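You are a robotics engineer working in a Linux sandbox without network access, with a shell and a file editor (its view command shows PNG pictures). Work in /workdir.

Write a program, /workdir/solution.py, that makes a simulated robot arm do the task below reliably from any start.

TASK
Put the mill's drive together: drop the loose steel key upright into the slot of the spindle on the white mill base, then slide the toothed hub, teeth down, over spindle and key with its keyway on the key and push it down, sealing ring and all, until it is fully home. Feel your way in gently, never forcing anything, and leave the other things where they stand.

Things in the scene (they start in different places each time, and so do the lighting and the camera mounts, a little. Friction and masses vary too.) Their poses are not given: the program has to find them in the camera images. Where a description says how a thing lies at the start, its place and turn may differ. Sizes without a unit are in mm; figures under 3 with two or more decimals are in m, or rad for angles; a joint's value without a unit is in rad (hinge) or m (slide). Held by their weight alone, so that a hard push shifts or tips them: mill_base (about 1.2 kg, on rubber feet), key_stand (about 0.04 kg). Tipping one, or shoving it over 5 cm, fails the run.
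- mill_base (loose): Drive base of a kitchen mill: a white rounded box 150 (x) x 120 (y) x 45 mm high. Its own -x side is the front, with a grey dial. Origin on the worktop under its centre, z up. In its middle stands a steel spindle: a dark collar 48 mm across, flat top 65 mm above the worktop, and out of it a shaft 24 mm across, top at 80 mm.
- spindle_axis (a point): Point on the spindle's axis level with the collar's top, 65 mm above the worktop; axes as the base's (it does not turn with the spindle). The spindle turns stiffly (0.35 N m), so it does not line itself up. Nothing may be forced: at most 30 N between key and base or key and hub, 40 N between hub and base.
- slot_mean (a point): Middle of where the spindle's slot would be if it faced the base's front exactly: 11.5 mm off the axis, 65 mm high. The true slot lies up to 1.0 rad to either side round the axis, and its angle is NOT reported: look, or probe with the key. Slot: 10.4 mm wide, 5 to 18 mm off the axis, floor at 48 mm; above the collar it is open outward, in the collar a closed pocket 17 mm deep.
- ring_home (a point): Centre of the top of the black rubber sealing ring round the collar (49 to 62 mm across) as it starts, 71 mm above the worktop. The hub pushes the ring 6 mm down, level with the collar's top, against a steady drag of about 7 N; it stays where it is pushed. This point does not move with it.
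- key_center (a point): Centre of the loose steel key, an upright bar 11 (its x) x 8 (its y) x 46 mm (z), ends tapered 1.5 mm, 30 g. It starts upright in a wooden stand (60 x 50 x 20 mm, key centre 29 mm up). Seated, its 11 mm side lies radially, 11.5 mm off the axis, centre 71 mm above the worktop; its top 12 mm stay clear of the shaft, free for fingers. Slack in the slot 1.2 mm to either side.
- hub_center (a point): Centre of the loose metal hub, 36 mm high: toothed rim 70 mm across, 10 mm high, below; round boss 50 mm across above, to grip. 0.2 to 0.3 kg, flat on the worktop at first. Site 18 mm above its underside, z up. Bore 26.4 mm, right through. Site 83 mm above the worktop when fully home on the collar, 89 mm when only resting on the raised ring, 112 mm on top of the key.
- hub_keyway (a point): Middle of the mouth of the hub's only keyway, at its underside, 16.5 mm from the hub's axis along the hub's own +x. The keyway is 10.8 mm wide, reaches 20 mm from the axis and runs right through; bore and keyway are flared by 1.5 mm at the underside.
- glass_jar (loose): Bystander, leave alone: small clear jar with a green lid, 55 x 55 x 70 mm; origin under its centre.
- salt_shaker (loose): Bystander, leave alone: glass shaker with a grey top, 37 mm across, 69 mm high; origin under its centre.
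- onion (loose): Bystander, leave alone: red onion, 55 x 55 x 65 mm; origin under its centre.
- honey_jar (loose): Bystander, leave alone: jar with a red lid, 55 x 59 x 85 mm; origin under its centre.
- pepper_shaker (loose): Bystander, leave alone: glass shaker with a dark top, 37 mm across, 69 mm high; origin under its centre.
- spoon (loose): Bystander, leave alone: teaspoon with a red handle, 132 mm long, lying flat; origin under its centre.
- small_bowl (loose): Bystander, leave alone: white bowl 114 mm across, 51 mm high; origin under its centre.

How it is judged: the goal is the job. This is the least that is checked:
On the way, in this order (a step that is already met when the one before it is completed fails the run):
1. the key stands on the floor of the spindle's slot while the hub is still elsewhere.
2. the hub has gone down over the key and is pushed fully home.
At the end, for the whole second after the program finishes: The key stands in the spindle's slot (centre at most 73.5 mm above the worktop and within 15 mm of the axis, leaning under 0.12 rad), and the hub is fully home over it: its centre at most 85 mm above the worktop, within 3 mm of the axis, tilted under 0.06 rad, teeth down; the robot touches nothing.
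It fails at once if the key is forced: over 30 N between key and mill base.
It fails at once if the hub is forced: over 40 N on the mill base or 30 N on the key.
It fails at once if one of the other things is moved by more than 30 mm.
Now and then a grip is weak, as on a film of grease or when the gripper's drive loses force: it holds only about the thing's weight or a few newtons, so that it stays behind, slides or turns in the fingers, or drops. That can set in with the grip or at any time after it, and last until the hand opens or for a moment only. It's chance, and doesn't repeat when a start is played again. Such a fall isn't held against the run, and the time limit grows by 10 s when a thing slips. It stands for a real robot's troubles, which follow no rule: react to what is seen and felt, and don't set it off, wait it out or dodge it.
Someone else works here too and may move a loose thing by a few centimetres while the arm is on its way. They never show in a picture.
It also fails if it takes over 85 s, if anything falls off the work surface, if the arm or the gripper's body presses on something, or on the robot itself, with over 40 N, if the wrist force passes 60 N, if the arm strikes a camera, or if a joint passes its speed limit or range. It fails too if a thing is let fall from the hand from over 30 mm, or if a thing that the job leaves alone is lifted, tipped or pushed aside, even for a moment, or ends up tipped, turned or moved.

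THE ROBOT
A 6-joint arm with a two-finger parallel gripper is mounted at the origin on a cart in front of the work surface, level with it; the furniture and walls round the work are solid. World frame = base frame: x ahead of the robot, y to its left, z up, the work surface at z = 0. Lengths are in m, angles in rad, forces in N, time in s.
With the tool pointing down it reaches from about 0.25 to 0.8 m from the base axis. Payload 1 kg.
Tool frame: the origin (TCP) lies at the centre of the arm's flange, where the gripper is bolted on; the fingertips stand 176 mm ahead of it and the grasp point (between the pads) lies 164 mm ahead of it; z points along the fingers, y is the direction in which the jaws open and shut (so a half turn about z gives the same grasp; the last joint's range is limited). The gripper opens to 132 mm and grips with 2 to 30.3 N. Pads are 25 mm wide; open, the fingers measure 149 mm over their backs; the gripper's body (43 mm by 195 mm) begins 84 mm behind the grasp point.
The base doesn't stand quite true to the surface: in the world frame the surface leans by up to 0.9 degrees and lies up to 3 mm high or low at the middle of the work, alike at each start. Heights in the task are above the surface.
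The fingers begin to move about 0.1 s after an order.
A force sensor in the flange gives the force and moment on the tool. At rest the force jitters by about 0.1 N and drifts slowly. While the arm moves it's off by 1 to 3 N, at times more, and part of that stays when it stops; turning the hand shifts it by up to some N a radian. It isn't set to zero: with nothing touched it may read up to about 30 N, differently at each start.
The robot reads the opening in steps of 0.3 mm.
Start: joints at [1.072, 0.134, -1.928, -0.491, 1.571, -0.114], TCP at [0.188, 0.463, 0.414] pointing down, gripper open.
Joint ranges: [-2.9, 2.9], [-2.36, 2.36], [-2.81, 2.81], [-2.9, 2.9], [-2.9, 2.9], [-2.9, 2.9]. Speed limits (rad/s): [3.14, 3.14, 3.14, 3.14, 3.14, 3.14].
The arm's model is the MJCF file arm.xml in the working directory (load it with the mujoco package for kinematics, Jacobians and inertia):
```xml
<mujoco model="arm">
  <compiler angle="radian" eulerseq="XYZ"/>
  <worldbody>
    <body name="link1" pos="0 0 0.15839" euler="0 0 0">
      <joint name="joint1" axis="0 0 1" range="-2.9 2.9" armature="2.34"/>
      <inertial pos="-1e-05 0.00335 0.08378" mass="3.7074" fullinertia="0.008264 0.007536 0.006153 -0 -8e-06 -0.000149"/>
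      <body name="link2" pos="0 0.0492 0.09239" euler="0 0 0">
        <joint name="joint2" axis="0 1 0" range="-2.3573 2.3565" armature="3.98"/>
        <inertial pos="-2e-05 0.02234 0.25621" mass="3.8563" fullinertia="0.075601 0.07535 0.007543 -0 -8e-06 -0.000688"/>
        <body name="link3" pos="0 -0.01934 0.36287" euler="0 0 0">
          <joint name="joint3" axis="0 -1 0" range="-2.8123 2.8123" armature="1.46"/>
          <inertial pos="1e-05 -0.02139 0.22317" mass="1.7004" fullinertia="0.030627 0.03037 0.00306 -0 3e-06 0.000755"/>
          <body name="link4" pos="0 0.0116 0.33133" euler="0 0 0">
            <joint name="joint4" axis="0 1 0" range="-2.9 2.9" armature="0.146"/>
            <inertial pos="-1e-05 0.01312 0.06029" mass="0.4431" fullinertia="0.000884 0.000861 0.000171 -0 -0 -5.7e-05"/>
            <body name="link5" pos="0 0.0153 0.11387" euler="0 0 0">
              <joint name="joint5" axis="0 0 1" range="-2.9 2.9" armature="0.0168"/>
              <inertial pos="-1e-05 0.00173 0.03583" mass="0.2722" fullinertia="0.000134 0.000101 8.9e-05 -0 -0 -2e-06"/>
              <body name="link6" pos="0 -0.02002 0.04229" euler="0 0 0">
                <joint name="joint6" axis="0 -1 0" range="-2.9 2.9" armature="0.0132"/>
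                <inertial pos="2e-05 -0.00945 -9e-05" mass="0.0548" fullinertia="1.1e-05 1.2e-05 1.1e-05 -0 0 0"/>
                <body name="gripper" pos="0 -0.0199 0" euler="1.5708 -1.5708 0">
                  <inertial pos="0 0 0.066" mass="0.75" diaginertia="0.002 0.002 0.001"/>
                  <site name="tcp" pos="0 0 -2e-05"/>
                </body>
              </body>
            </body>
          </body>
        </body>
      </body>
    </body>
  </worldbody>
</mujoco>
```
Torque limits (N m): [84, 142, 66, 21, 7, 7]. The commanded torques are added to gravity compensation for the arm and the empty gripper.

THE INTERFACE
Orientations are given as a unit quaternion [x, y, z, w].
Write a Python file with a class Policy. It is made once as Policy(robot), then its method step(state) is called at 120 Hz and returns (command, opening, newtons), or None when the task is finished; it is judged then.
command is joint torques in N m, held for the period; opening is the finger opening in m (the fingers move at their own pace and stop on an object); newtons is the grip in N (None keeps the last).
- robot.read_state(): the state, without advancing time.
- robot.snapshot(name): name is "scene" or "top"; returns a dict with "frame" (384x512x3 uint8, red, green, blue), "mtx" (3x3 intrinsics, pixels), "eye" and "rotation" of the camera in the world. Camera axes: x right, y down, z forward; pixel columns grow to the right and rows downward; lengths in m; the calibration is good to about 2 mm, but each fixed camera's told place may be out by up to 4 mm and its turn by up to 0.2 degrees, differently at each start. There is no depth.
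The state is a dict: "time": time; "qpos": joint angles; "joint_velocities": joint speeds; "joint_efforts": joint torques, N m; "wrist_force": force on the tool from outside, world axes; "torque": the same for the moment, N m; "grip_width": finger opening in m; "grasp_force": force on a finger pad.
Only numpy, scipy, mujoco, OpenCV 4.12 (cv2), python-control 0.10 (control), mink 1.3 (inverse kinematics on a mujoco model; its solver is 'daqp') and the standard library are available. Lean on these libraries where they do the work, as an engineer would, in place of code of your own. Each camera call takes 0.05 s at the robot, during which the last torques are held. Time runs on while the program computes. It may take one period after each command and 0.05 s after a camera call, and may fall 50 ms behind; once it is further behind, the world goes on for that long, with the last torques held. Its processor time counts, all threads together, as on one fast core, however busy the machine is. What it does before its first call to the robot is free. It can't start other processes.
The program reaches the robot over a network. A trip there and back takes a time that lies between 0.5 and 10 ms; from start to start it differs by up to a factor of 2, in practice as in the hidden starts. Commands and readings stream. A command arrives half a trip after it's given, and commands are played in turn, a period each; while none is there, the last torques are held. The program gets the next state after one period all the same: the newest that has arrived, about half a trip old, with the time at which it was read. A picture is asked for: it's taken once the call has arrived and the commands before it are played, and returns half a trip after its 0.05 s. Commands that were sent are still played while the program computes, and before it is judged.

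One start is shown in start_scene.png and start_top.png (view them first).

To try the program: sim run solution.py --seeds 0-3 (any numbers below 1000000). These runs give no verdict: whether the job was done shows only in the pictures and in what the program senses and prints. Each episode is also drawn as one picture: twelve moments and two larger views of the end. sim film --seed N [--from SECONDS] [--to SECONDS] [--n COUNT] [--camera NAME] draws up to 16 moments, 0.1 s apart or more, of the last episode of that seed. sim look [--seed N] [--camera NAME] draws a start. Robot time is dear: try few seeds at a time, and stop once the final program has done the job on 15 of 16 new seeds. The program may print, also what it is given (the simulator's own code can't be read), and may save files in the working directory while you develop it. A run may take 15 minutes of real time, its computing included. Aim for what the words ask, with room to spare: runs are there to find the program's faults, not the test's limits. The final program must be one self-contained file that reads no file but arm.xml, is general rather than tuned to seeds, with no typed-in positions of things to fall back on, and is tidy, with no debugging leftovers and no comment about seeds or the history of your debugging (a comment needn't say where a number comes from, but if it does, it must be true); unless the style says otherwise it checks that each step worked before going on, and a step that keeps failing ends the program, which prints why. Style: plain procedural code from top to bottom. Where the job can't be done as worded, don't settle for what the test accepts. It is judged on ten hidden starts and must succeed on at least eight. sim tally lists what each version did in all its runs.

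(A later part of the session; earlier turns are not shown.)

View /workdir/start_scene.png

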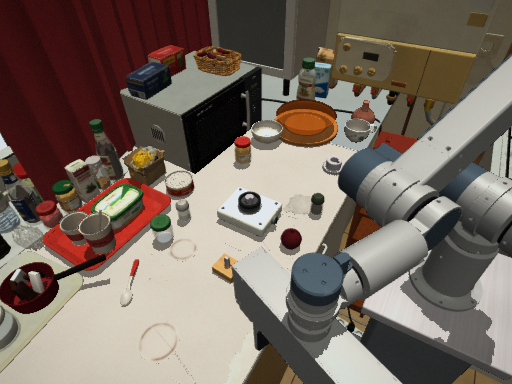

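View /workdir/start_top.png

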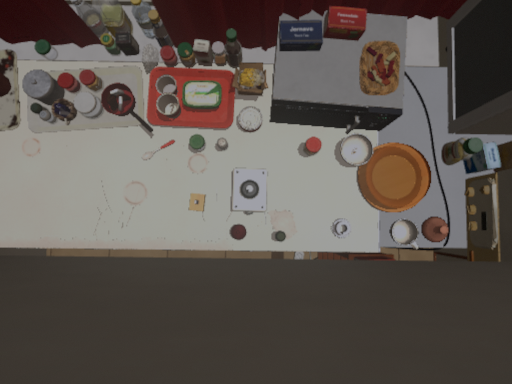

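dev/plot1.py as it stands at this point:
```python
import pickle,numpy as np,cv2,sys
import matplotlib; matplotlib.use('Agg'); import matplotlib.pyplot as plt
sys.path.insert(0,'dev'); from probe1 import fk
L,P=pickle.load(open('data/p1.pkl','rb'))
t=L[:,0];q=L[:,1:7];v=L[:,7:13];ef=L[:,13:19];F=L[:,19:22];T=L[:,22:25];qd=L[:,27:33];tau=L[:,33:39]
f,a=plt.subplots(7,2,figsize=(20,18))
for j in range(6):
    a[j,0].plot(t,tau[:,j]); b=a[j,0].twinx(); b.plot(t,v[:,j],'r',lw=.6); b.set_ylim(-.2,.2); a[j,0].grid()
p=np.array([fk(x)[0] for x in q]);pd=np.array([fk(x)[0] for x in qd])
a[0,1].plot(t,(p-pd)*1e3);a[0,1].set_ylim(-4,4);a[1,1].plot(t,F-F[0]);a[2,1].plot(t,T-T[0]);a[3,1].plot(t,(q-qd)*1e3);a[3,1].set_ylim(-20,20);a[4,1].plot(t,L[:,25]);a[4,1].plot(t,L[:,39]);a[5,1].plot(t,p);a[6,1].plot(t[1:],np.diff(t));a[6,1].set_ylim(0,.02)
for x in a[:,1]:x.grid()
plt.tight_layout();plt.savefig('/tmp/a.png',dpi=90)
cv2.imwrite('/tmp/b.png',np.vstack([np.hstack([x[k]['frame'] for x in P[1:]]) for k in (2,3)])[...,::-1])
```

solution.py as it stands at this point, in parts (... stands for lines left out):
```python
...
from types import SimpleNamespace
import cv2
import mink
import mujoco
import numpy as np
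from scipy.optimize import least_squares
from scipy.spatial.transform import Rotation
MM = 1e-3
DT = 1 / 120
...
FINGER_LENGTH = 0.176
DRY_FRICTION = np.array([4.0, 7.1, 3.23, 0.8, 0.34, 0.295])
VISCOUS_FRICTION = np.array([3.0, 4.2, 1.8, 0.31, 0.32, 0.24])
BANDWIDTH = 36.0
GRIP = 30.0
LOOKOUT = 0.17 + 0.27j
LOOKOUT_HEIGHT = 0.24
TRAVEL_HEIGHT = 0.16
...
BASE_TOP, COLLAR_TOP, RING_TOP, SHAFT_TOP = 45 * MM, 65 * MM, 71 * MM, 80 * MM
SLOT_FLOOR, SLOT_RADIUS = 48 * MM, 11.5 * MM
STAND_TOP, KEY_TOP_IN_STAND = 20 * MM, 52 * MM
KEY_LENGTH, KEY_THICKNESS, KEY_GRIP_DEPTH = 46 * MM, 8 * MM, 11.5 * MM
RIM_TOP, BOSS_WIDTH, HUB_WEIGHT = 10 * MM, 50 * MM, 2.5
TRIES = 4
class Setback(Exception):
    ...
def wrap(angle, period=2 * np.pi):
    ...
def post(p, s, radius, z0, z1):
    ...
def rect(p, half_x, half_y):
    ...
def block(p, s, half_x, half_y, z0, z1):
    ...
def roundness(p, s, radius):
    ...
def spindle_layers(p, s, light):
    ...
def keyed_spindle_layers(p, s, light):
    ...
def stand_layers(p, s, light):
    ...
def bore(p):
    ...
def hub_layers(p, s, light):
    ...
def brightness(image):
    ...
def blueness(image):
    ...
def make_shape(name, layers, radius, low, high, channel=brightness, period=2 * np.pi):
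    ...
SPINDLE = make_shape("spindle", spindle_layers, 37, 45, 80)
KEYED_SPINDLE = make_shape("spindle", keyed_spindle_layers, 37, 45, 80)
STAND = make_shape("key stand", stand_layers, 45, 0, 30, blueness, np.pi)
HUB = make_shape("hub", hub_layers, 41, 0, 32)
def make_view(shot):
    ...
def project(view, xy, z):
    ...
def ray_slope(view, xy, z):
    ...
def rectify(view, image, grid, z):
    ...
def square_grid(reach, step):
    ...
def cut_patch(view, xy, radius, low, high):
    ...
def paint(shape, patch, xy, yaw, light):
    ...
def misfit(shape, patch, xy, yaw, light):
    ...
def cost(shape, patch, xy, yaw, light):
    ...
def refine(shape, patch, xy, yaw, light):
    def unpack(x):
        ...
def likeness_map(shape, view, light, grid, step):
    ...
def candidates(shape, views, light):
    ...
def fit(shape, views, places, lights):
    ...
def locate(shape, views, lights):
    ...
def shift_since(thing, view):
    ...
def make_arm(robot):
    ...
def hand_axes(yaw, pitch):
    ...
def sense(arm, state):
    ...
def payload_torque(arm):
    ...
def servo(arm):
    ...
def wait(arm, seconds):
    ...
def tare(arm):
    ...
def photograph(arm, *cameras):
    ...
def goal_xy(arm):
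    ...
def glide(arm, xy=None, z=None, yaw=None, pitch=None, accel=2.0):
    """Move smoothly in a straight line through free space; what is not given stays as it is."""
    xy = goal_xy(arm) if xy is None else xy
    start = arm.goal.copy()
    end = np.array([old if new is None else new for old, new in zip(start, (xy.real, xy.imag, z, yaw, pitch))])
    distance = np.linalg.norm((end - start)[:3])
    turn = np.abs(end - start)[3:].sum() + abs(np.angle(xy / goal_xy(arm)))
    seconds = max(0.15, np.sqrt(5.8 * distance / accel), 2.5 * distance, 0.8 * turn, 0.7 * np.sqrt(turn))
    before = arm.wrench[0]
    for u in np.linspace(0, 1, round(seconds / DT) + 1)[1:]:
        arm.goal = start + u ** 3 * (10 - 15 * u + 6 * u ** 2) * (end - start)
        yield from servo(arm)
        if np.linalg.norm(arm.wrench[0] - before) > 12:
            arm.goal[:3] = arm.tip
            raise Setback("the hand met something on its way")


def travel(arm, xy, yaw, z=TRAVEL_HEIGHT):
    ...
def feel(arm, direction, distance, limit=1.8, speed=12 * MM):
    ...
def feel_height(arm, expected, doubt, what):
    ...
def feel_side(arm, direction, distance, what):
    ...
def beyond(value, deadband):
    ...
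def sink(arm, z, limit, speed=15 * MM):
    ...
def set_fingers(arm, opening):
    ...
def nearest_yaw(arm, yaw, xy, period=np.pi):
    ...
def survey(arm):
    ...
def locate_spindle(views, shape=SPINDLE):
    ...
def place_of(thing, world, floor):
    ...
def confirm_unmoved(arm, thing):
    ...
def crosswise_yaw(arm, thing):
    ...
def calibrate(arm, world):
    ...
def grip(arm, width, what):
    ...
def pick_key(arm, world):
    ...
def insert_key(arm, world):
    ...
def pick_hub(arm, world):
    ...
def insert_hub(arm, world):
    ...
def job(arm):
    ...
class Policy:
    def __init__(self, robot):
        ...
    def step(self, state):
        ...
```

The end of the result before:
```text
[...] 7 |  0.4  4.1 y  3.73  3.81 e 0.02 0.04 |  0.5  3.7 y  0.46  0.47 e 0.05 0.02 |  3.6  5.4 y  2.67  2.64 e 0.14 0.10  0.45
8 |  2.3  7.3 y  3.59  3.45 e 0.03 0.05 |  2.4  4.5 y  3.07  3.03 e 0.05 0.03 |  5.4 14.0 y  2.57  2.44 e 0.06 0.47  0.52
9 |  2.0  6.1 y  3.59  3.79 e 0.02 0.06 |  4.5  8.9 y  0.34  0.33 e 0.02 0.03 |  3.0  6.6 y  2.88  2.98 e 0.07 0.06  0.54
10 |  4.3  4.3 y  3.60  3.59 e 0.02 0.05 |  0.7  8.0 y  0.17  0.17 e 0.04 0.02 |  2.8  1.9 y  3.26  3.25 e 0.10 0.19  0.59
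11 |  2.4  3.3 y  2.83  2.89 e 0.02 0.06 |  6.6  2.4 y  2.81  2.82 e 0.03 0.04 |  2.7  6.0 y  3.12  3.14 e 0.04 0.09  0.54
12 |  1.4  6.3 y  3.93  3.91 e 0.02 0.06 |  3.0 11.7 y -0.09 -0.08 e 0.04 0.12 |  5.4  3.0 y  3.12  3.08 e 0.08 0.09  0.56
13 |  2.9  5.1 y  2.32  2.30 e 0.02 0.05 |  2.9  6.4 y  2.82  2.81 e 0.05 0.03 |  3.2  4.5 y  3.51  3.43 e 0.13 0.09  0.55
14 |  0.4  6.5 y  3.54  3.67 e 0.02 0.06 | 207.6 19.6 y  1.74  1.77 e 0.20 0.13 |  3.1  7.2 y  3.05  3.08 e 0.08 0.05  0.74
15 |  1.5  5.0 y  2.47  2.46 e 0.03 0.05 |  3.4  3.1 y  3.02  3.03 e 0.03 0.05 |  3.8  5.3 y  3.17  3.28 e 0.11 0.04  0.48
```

```bash
cd /workdir; cat > dev/tail.py <<'E'


import pickle, time as _time
_Base = Policy
class _Tap:
    def __init__(s, r): s.r = r; s.shots = []; s.arm = None
    def snapshot(s, n):
        d = s.r.snapshot(n); s.shots.append((s.arm.state['time'], n, d, s.arm.tip.copy(), s.arm.goal.copy(), s.arm.state['grip_width'])); return d
class Policy(_Base):
    def __init__(s, robot):
        s.tap = _Tap(robot); super().__init__(s.tap); s.tap.arm = s.arm; s.log = []
        s.name = 'data/run_%d.pkl' % _time.time()
    def save(s):
        pickle.dump((np.array(s.log), s.tap.shots), open(s.name, 'wb'))
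    def step(s, st):
        try: c = super().step(st)
        except Exception:
            s.save(); print('log', s.name); raise
        a = s.arm
        s.log.append(np.r_[st['time'], a.tip, a.goal, a.force, a.moment, st['grip_width'], st['grasp_force'], a.opening, st['qpos'], st['wrist_force']])
        if c is None: s.save(); print('log', s.name)
        return c
E
cat > dev/run.sh <<'E'
cd /workdir; cat solution.py dev/tail.py > dev/logged.py; sim run dev/logged.py --seeds $1
E
cat > dev/plot.py <<'E'
import pickle,numpy as np,sys,glob
import matplotlib; matplotlib.use('Agg'); import matplotlib.pyplot as plt
n=sys.argv[1] if len(sys.argv)>1 and sys.argv[1]!='-' else sorted(glob.glob('data/run_*'))[-1]
L,S=pickle.load(open(n,'rb'))
if len(sys.argv)>2: L=L[(L[:,0]>float(sys.argv[2]))&(L[:,0]<float(sys.argv[3]))]
t=L[:,0];f,a=plt.subplots(6,1,figsize=(20,14),sharex=True)
a[0].plot(t,L[:,3]*1e3);a[0].set_ylabel('z');a[1].plot(t,(L[:,1:4]-L[:,4:7])*1e3);a[1].set_ylim(-2,2)
a[2].plot(t,L[:,9:12]);a[3].plot(t,L[:,12:15]);a[4].plot(t,L[:,15]*1e3);a[4].plot(t,L[:,16]);a[5].plot(t,(L[:,1:3]-L[-1,1:3])*1e3)
for x in a:x.grid()
plt.tight_layout();plt.savefig('/tmp/a.png',dpi=90)
E
time bash dev/run.sh 0; python dev/plot.py
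```

View /tmp/a.png

```text
seed 0: ran (34.64 s, 0.4 s of it while the program computed)
  peaks (forces smoothed over 0.04 s; joint_speed as a share of its limit): {'wrist_N': 13.63, 'joint_speed': 0.74}
  printed:
    3.1 spindle shift 0.0 0.88 0.88
    6.4 ring 63.53
    9.6 ring 63.57
    floor 0.0020502485160984046 offset (-0.0027931507076467965+0.0009952789502748723j) centre (0.4949996340386183+0.007394513608804642j)
    11.6 key stand shift 0.0 0.97 0.97
    stand (0.4450333644468756-0.11505825976603519j) 0.004011419531640376
    13.3 key stand shift 0.0 0.76 0.76
    13.8 grip 7.5 29.9 [ 0.1  0.1 -0. ]
    15.7 spindle shift 0.0 0.82 0.82
    18.6 back -0.04 play 3.35 turn -0.028 [np.float64(-0.152), np.float64(0.152)]
    21.1 key bottom 48.859370533316806 [-0.7 -0.2  4.5]
    keyed [(np.float64(0.026), np.float64(0.24)), (np.float64(0.069), np.float64(0.09))] (0.4950527694048302+0.0074083768574391825j)
    25.3 hub shift 0.0 0.72 0.72
    hub (0.540288820251509+0.33962720233763155j) -0.0011586863543057626 [np.float64(-0.019), np.float64(0.009)]
    27.4 hub shift 0.0 0.51 0.51
    27.9 grip 49.3 30.0 [-0.1  0.2 -0.7]
    29.6 spindle shift 0.0 0.81 0.81
    33.1 hub bottom 65.92973624080284 [-1.  -0.1 16.3] (-0.9293767013700017-0.4143419266498191j) -3.2340344993109227e-06
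    Giving up: the hand met something on its way
    log data/run_1799215598.pkl
seed 0 drawn, picture: /workdir/pics/film_19_0.png
1 run

real	1m16.706s
user	0m0.037s
sys	0m0.013s
```

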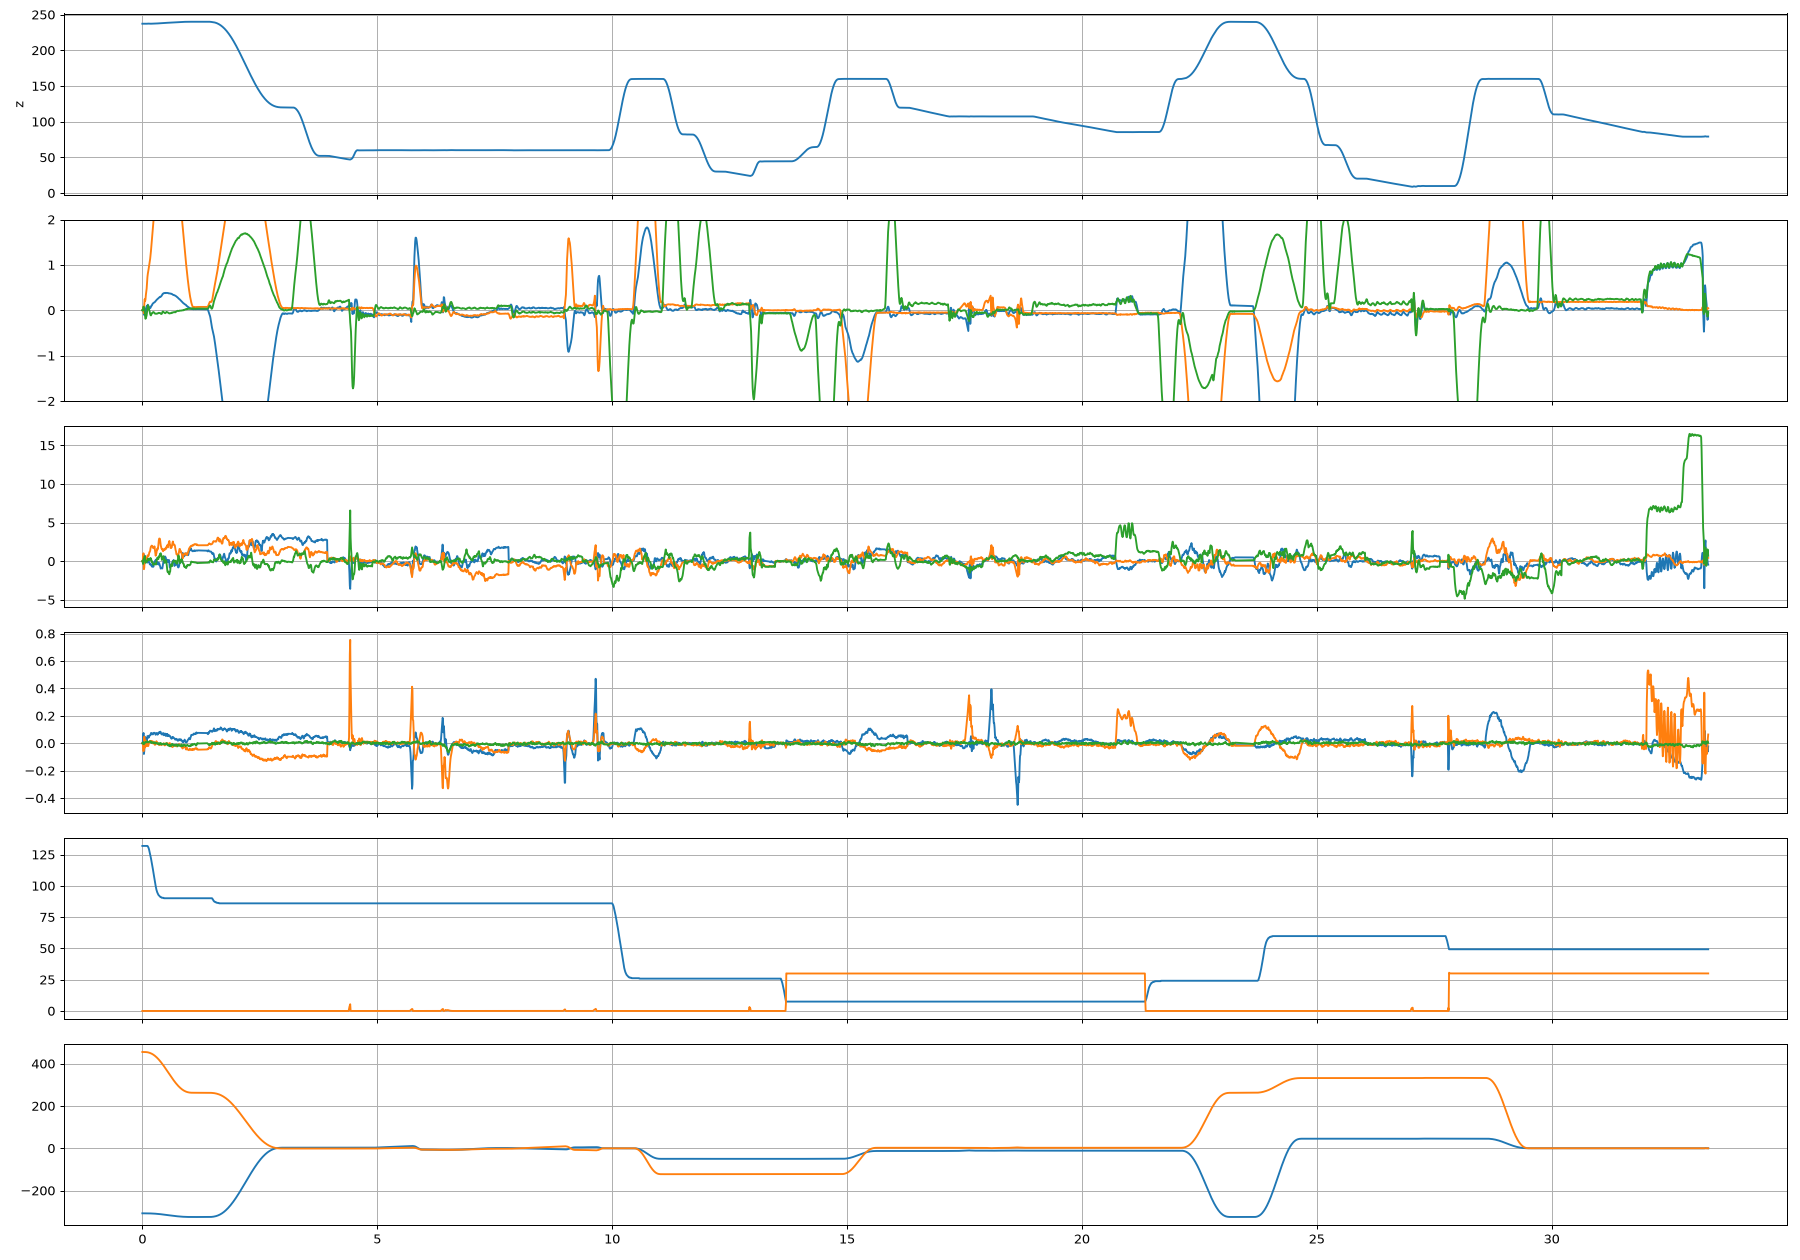

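```bash
cd /workdir; python - <<'E'
s=open('solution.py').read()
s=s.replace("if np.linalg.norm(arm.wrench[0] - before) > 12:","if min(np.linalg.norm(arm.wrench[0] - before), np.linalg.norm(arm.force)) > 12:")
open('solution.py','w').write(s)
E
time bash dev/run.sh 1-6
```

```text
seed 1: ran (34.71 s, 0.32 s of it while the program computed)
  peaks (forces smoothed over 0.04 s; joint_speed as a share of its limit): {'wrist_N': 13.8, 'joint_speed': 0.73}
  printed:
    3.2 spindle shift 0.0 0.98 0.98
    6.5 ring 63.61
    9.2 ring 63.44
    floor 0.0031068609850157386 offset (0.0030560042083256356-0.005059243584221787j) centre (0.5406861024363435-0.05912223711951091j)
    11.3 key stand shift 0.0 0.98 0.98
    stand (0.5039575342952735-0.24077497999583214j) 0.00605329000345008
    12.8 key stand shift 0.0 0.89 0.89
    13.3 grip 7.5 30.0 [0.1 0.1 0.1]
    15.2 spindle shift 0.0 0.96 0.96
    18.2 back -0.84 play 3.33 turn -0.068 [np.float64(0.049), np.float64(-0.049)]
    20.4 key bottom 48.97627623473976 [-0.6  0.1  3.7]
    keyed [(np.float64(0.015), np.float64(0.02)), (np.float64(0.043), np.float64(-0.02))] (0.5407349894703016-0.059151174119404855j)
    24.9 hub shift 0.0 0.61 0.61
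    hub (0.5556387538781274+0.15350967658743597j) 0.0011474234866517916 [np.float64(0.011), np.float64(-0.007)]
    26.9 hub shift 0.0 0.24 0.24
    27.3 grip 49.3 30.0 [-0.   0.2 -0.3]
    28.9 spindle shift 0.0 0.83 0.83
    32.3 hub bottom 65.97430969897944 [-0.9  0.3 15.9] (-0.5411856797435877-0.5220377123305184j) 0.0
    log data/run_1799215692.pkl
seed 2: ran (4.41 s, 0.07 s of it while the program computed)
  peaks (forces smoothed over 0.04 s; joint_speed as a share of its limit): {'wrist_N': 1.73, 'joint_speed': 0.52}; upsets: ['mill_base was moved 19 mm at 2.2 s']
  printed:
    3.0 spindle shift 20.6 0.85 -0.04
    Giving up: the spindle has been moved
    log data/run_1799215693.pkl
seed 3: ran (4.34 s)
  peaks (forces smoothed over 0.04 s; joint_speed as a share of its limit): {'wrist_N': 1.72, 'joint_speed': 0.52}; upsets: ['mill_base was moved 25 mm at 2.0 s']
  printed:
    2.9 spindle shift 25.1 0.80 0.06
    Giving up: the spindle has been moved
    log data/run_1799215693.pkl
seed 4: ran (35.97 s, 0.3 s of it while the program computed)
  peaks (forces smoothed over 0.04 s; joint_speed as a share of its limit): {'wrist_N': 13.38, 'joint_speed': 0.73}
  printed:
    2.8 spindle shift 0.0 0.84 0.84
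    6.5 ring 63.30
    9.3 ring 63.39
    floor 0.0017115260121904757 offset (0.004600534654980115-0.0005147167690842946j) centre (0.6188310190675247+0.10735857463525161j)
    11.9 key stand shift 0.0 0.97 0.97
    stand (0.49794009455412985-0.2652942148121814j) 0.006306222269379148
    13.3 key stand shift 0.0 0.83 0.83
    13.8 grip 7.5 29.9 [-0.1 -0.1 -0.2]
    16.2 spindle shift 0.0 0.94 0.94
    19.1 back 0.31 play 3.44 turn -0.172 [np.float64(-0.079), np.float64(0.079)]
    21.6 key bottom 48.90184381483627 [-1.  -0.1  3.9]
    keyed [(np.float64(0.019), np.float64(0.12)), (np.float64(0.053), np.float64(0.14))] (0.618862605490413+0.10737646748800592j)
    26.0 hub shift 0.0 0.74 0.74
    hub (0.44355247585542945+0.194427593978472j) -0.00021364523457086636 [np.float64(0.03), np.float64(-0.02)]
    28.0 hub shift 0.0 0.66 0.66
    28.5 grip 49.3 30.0 [ 0.  -0.1 -1. ]
    30.0 spindle shift 0.0 0.84 0.84
    33.6 hub bottom 65.78217374496812 [-0.6 -0.6 16. ] (-0.8539647331288831-0.6258397836686463j) -0.0008395964935100086
    log data/run_1799215693.pkl
seed 5: ran (9.02 s)
  peaks (forces smoothed over 0.04 s; joint_speed as a share of its limit): {'wrist_N': 2.54, 'joint_speed': 0.73}
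  printed:
    2.9 spindle shift 0.0 0.85 0.85
    6.5 ring 62.74
    Giving up: the hand met something on its way
    log data/run_1799215704.pkl
seed 6: ran (37.53 s, 0.29 s of it while the program computed)
  peaks (forces smoothed over 0.04 s; joint_speed as a share of its limit): {'wrist_N': 14.04, 'joint_speed': 0.75}
  printed:
    3.2 spindle shift 0.0 0.88 0.88
    6.7 ring 62.09
    10.1 ring 62.24
    floor 0.0026811926948340087 offset (-0.0013791120795111356+0.0016788169001564907j) centre (0.5091364085542892-0.03448305203968941j)
    12.3 key stand shift 0.0 0.98 0.98
    stand (0.5176574881906428+0.18694732317434776j) 0.0006964470794962214
    14.3 key stand shift 0.0 0.79 0.79
    14.8 grip 7.5 30.0 [-0.1 -0.1  0. ]
    16.8 spindle shift 0.0 0.97 0.97
    19.6 back 0.41 play 3.32 turn -0.016 [np.float64(-0.008), np.float64(0.008)]
    21.8 key bottom 48.85979774399189 [-0.4  0.2  2.8]
    keyed [(np.float64(0.013), np.float64(-0.01)), (np.float64(0.046), np.float64(0.01))] (0.5089103412478252-0.03460781809217707j)
    27.6 hub shift 0.0 0.65 0.65
    hub (0.3977481451868413-0.3155264919052584j) 0.00597191912774612 [np.float64(-0.055), np.float64(0.055)]
    29.2 hub shift 0.0 0.40 0.40
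    29.6 grip 49.3 30.0 [ 0.4  0.3 -0. ]
    31.6 spindle shift 0.0 0.88 0.88
    35.1 hub bottom 65.7875733980757 [-1.1  0.4 16.3] (1.008401567040691-1.108227003194778j) -0.00018468322091180767
    log data/run_1799215705.pkl
seed 1 drawn, picture: /workdir/pics/film_25_1.png
seed 2 drawn, picture: /workdir/pics/film_25_2.png
seed 3 drawn, picture: /workdir/pics/film_25_3.png
seed 4 drawn, picture: /workdir/pics/film_25_4.png
seed 5 drawn, picture: /workdir/pics/film_25_5.png
seed 6 drawn, picture: /workdir/pics/film_25_6.png
6 run

real	1m51.196s
user	0m0.032s
sys	0m0.018s
```

```bash
cd /workdir; python dev/plot.py data/run_1799215704.pkl 2 9
```

View /tmp/a.png

View /workdir/pics/film_25_6.png

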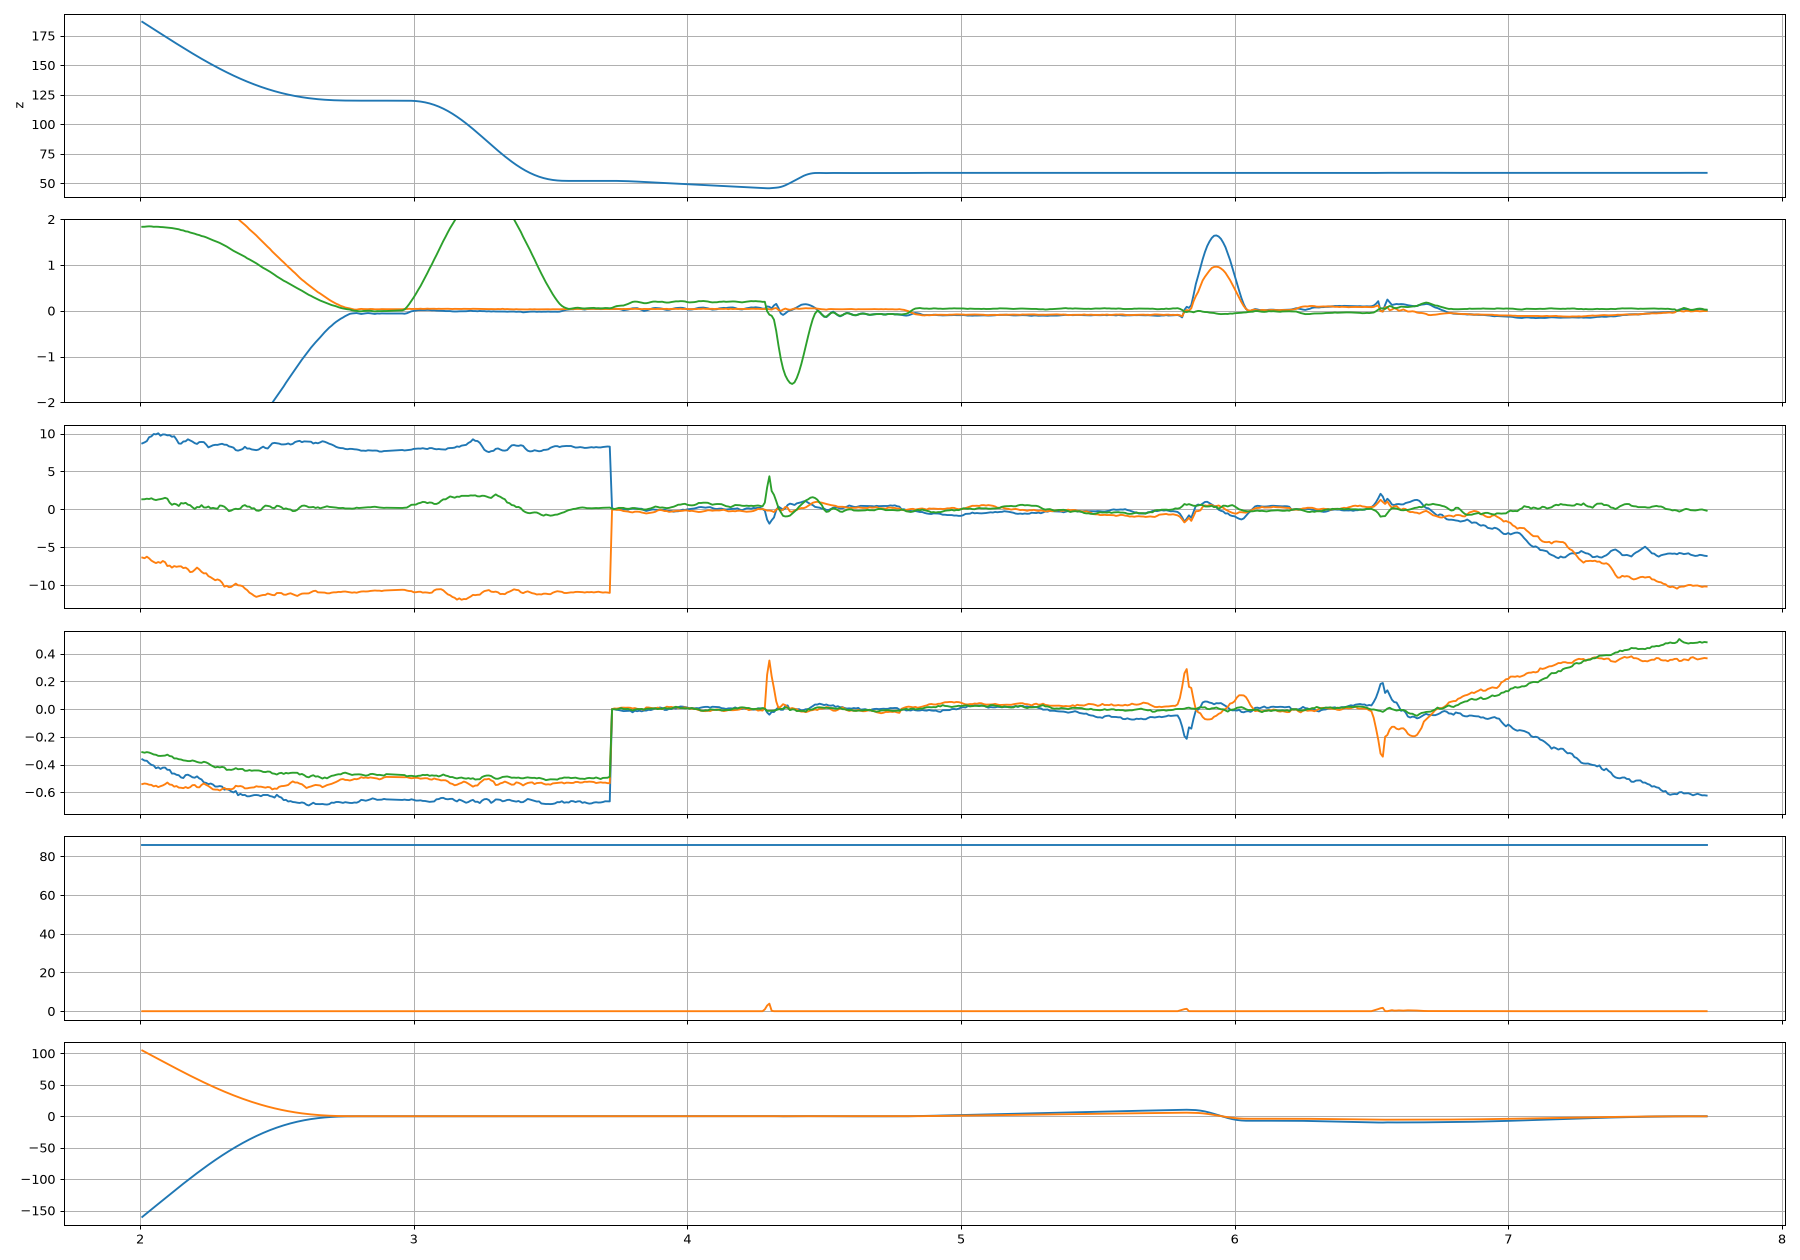

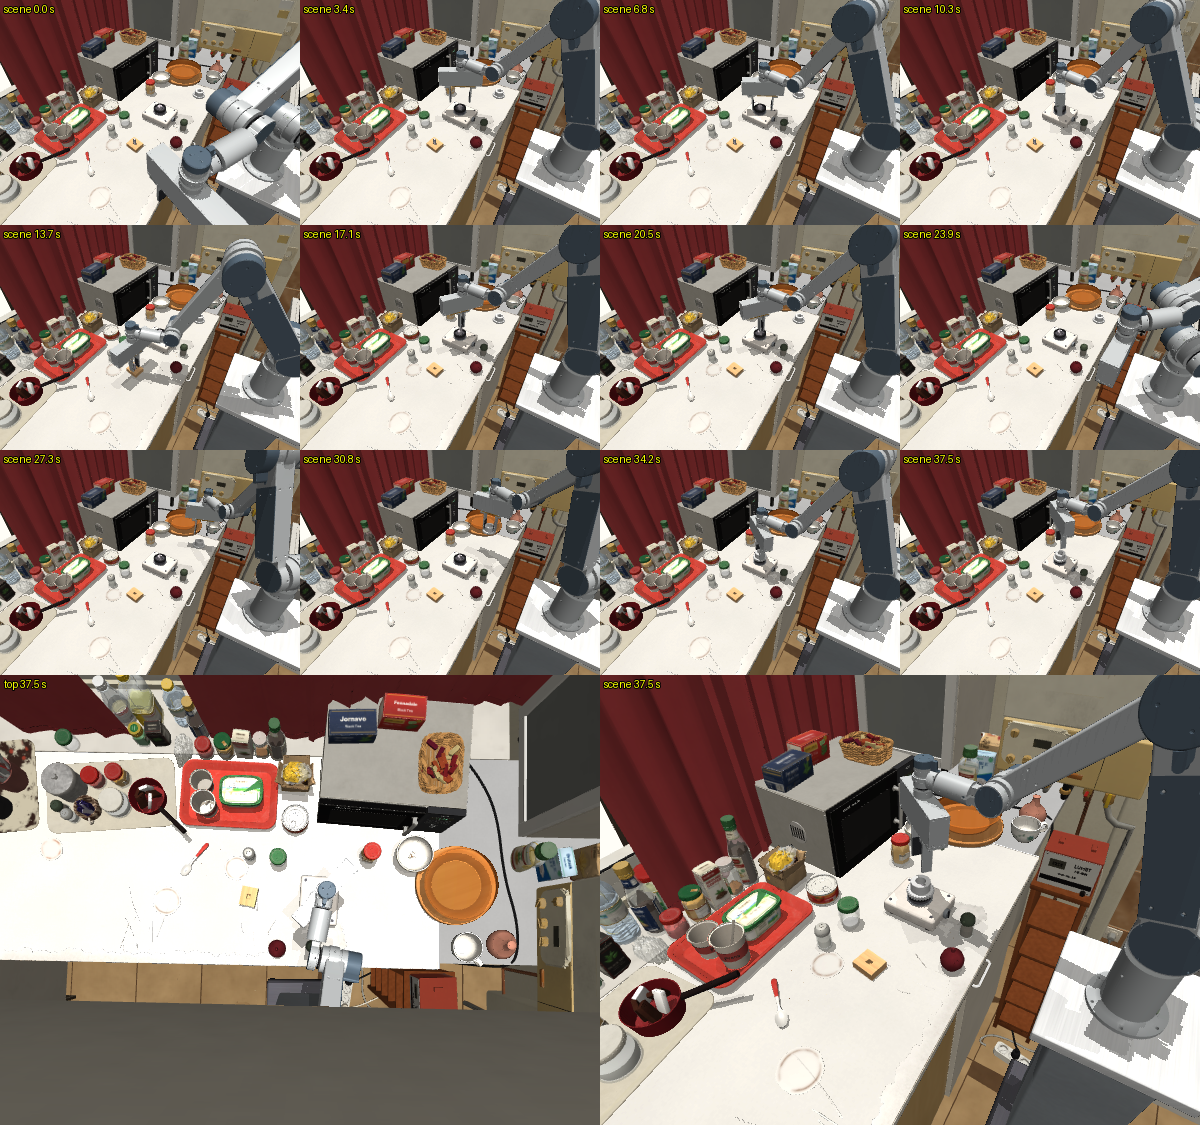

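```bash
cd /workdir; cat > dev/t4.py <<'E'
import os;os.environ['OPENBLAS_NUM_THREADS']='1'
import sys,pickle,time,glob;sys.path.insert(0,'.')
from solution import *
EMPTY=make_shape('e',lambda p,s,l:stand_layers(p,s,l)[:5],45,0,30,blueness,np.pi)
ims=[]
for n in sorted(glob.glob('data/run_*')):
    L,S=pickle.load(open(n,'rb'))
    for i,sh in enumerate(S):
        if sh[1]!='top':continue
        V=[make_view(sh[2]),make_view(S[i+1][2])]
        sp=locate_spindle(V);P=[f.xy for f in sp.fits];k=fit(KEYED_SPINDLE,V,P,[sp.light])
        st=locate(STAND,V,[sp.light]);e=fit(EMPTY,V,[f.xy for f in st.fits],[sp.light])
        print(n[-8:],'%4.1f'%sh[0],'spindle',np.round([a.error/b.error for a,b in zip(sp.fits,k)],2),'stand',np.round([b.error/a.error for a,b in zip(st.fits,e)],2))
        ims.append(S[i+1][2]['frame'])
cv2.imwrite('/tmp/a.png',np.vstack([np.hstack(ims[i:i+3]) for i in (0,3)])[...,::-1])
for s in range(16):
    V=[make_view(c) for c in pickle.load(open(f'data/s{s}.pkl','rb'))[1][1][2:]];sp=locate_spindle(V);o=''
    for shape in (SPINDLE,STAND,HUB):
        step=3*MM;grid = np.arange(0.27, 0.75, step)[:, None] + 1j * np.arange(-0.54, 0.54, step)
        maps = [likeness_map(shape, view, sp.light if shape is not SPINDLE else 0j, grid, step) for view in V];m1=cv2.dilate(maps[1],np.ones((9,9)));t=maps[0]+m1;t[abs(grid)>.8]=-2
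        for _ in range(2):
            i=t.argmax();o+=' %.2f+%.2f'%(maps[0].flat[i],m1.flat[i]);t[abs(grid-grid.flat[i])<.04]=-2
        o+=' |'
    print(s,o)
E
python dev/t4.py
```

View /tmp/a.png

```text
5598.pkl  1.2 spindle [1.01 0.96] stand [1.21 3.8 ]
5598.pkl 23.3 spindle [1.02 1.26] stand [1.09 0.89]
5692.pkl  1.2 spindle [1.06 0.93] stand [1.35 7.88]
5692.pkl 22.7 spindle [1.24 1.46] stand [0.98 0.43]
5693.pkl  1.2 spindle [1.09 0.94] stand [1.63 6.09]
5693.pkl 23.9 spindle [0.91 1.39] stand [1.07 0.34]
5704.pkl  1.2 spindle [1.08 1.  ] stand [1.25 3.2 ]
5705.pkl  1.2 spindle [1.12 0.81] stand [2.1  5.21]
5705.pkl 24.3 spindle [1.26 1.31] stand [1.53 0.42]
0  0.98+0.96 0.87+0.47 | 0.85+0.84 0.81+0.73 | 0.66+0.82 0.46+0.67 |
1  0.97+0.97 0.72+0.62 | 0.98+0.97 0.79+0.71 | 0.78+0.90 0.53+0.68 |
2  0.94+0.96 0.76+0.62 | 0.94+0.94 0.79+0.72 | 0.91+0.80 0.56+0.67 |
3  0.98+0.97 0.87+0.47 | 0.96+0.94 0.82+0.72 | 0.74+0.85 0.53+0.48 |
4  0.97+0.96 0.90+0.61 | 0.96+0.97 0.79+0.74 | 0.73+0.90 0.51+0.48 |
5  0.97+0.95 0.72+0.62 | 0.98+0.97 0.73+0.72 | 0.84+0.94 0.53+0.76 |
6  0.98+0.96 0.85+0.51 | 0.95+0.94 0.82+0.74 | 0.84+0.79 0.59+0.55 |
7  0.97+0.97 0.84+0.45 | 0.87+0.83 0.82+0.70 | 0.73+0.87 0.35+0.72 |
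8  0.97+0.97 0.70+0.60 | 0.97+0.96 0.79+0.75 | 0.74+0.55 0.61+0.51 |
9  0.95+0.95 0.73+0.52 | 0.89+0.87 0.82+0.73 | 0.81+0.91 0.63+0.59 |
10  0.97+0.97 0.83+0.42 | 0.95+0.94 0.80+0.70 | 0.67+0.78 0.46+0.55 |
11  0.92+0.92 0.72+0.58 | 0.90+0.88 0.67+0.73 | 0.85+0.76 0.70+0.53 |
12  0.96+0.96 0.88+0.71 | 0.98+0.98 0.80+0.71 | 0.70+0.89 0.56+0.57 |
13  0.98+0.96 0.90+0.38 | 0.90+0.90 0.81+0.74 | 0.65+0.84 0.58+0.55 |
14  0.98+0.97 0.74+0.62 | 0.94+0.92 0.81+0.67 | 0.79+0.91 0.56+0.73 |
15  0.95+0.96 0.73+0.61 | 0.96+0.94 0.81+0.70 | 0.76+0.91 0.51+0.53 |
```

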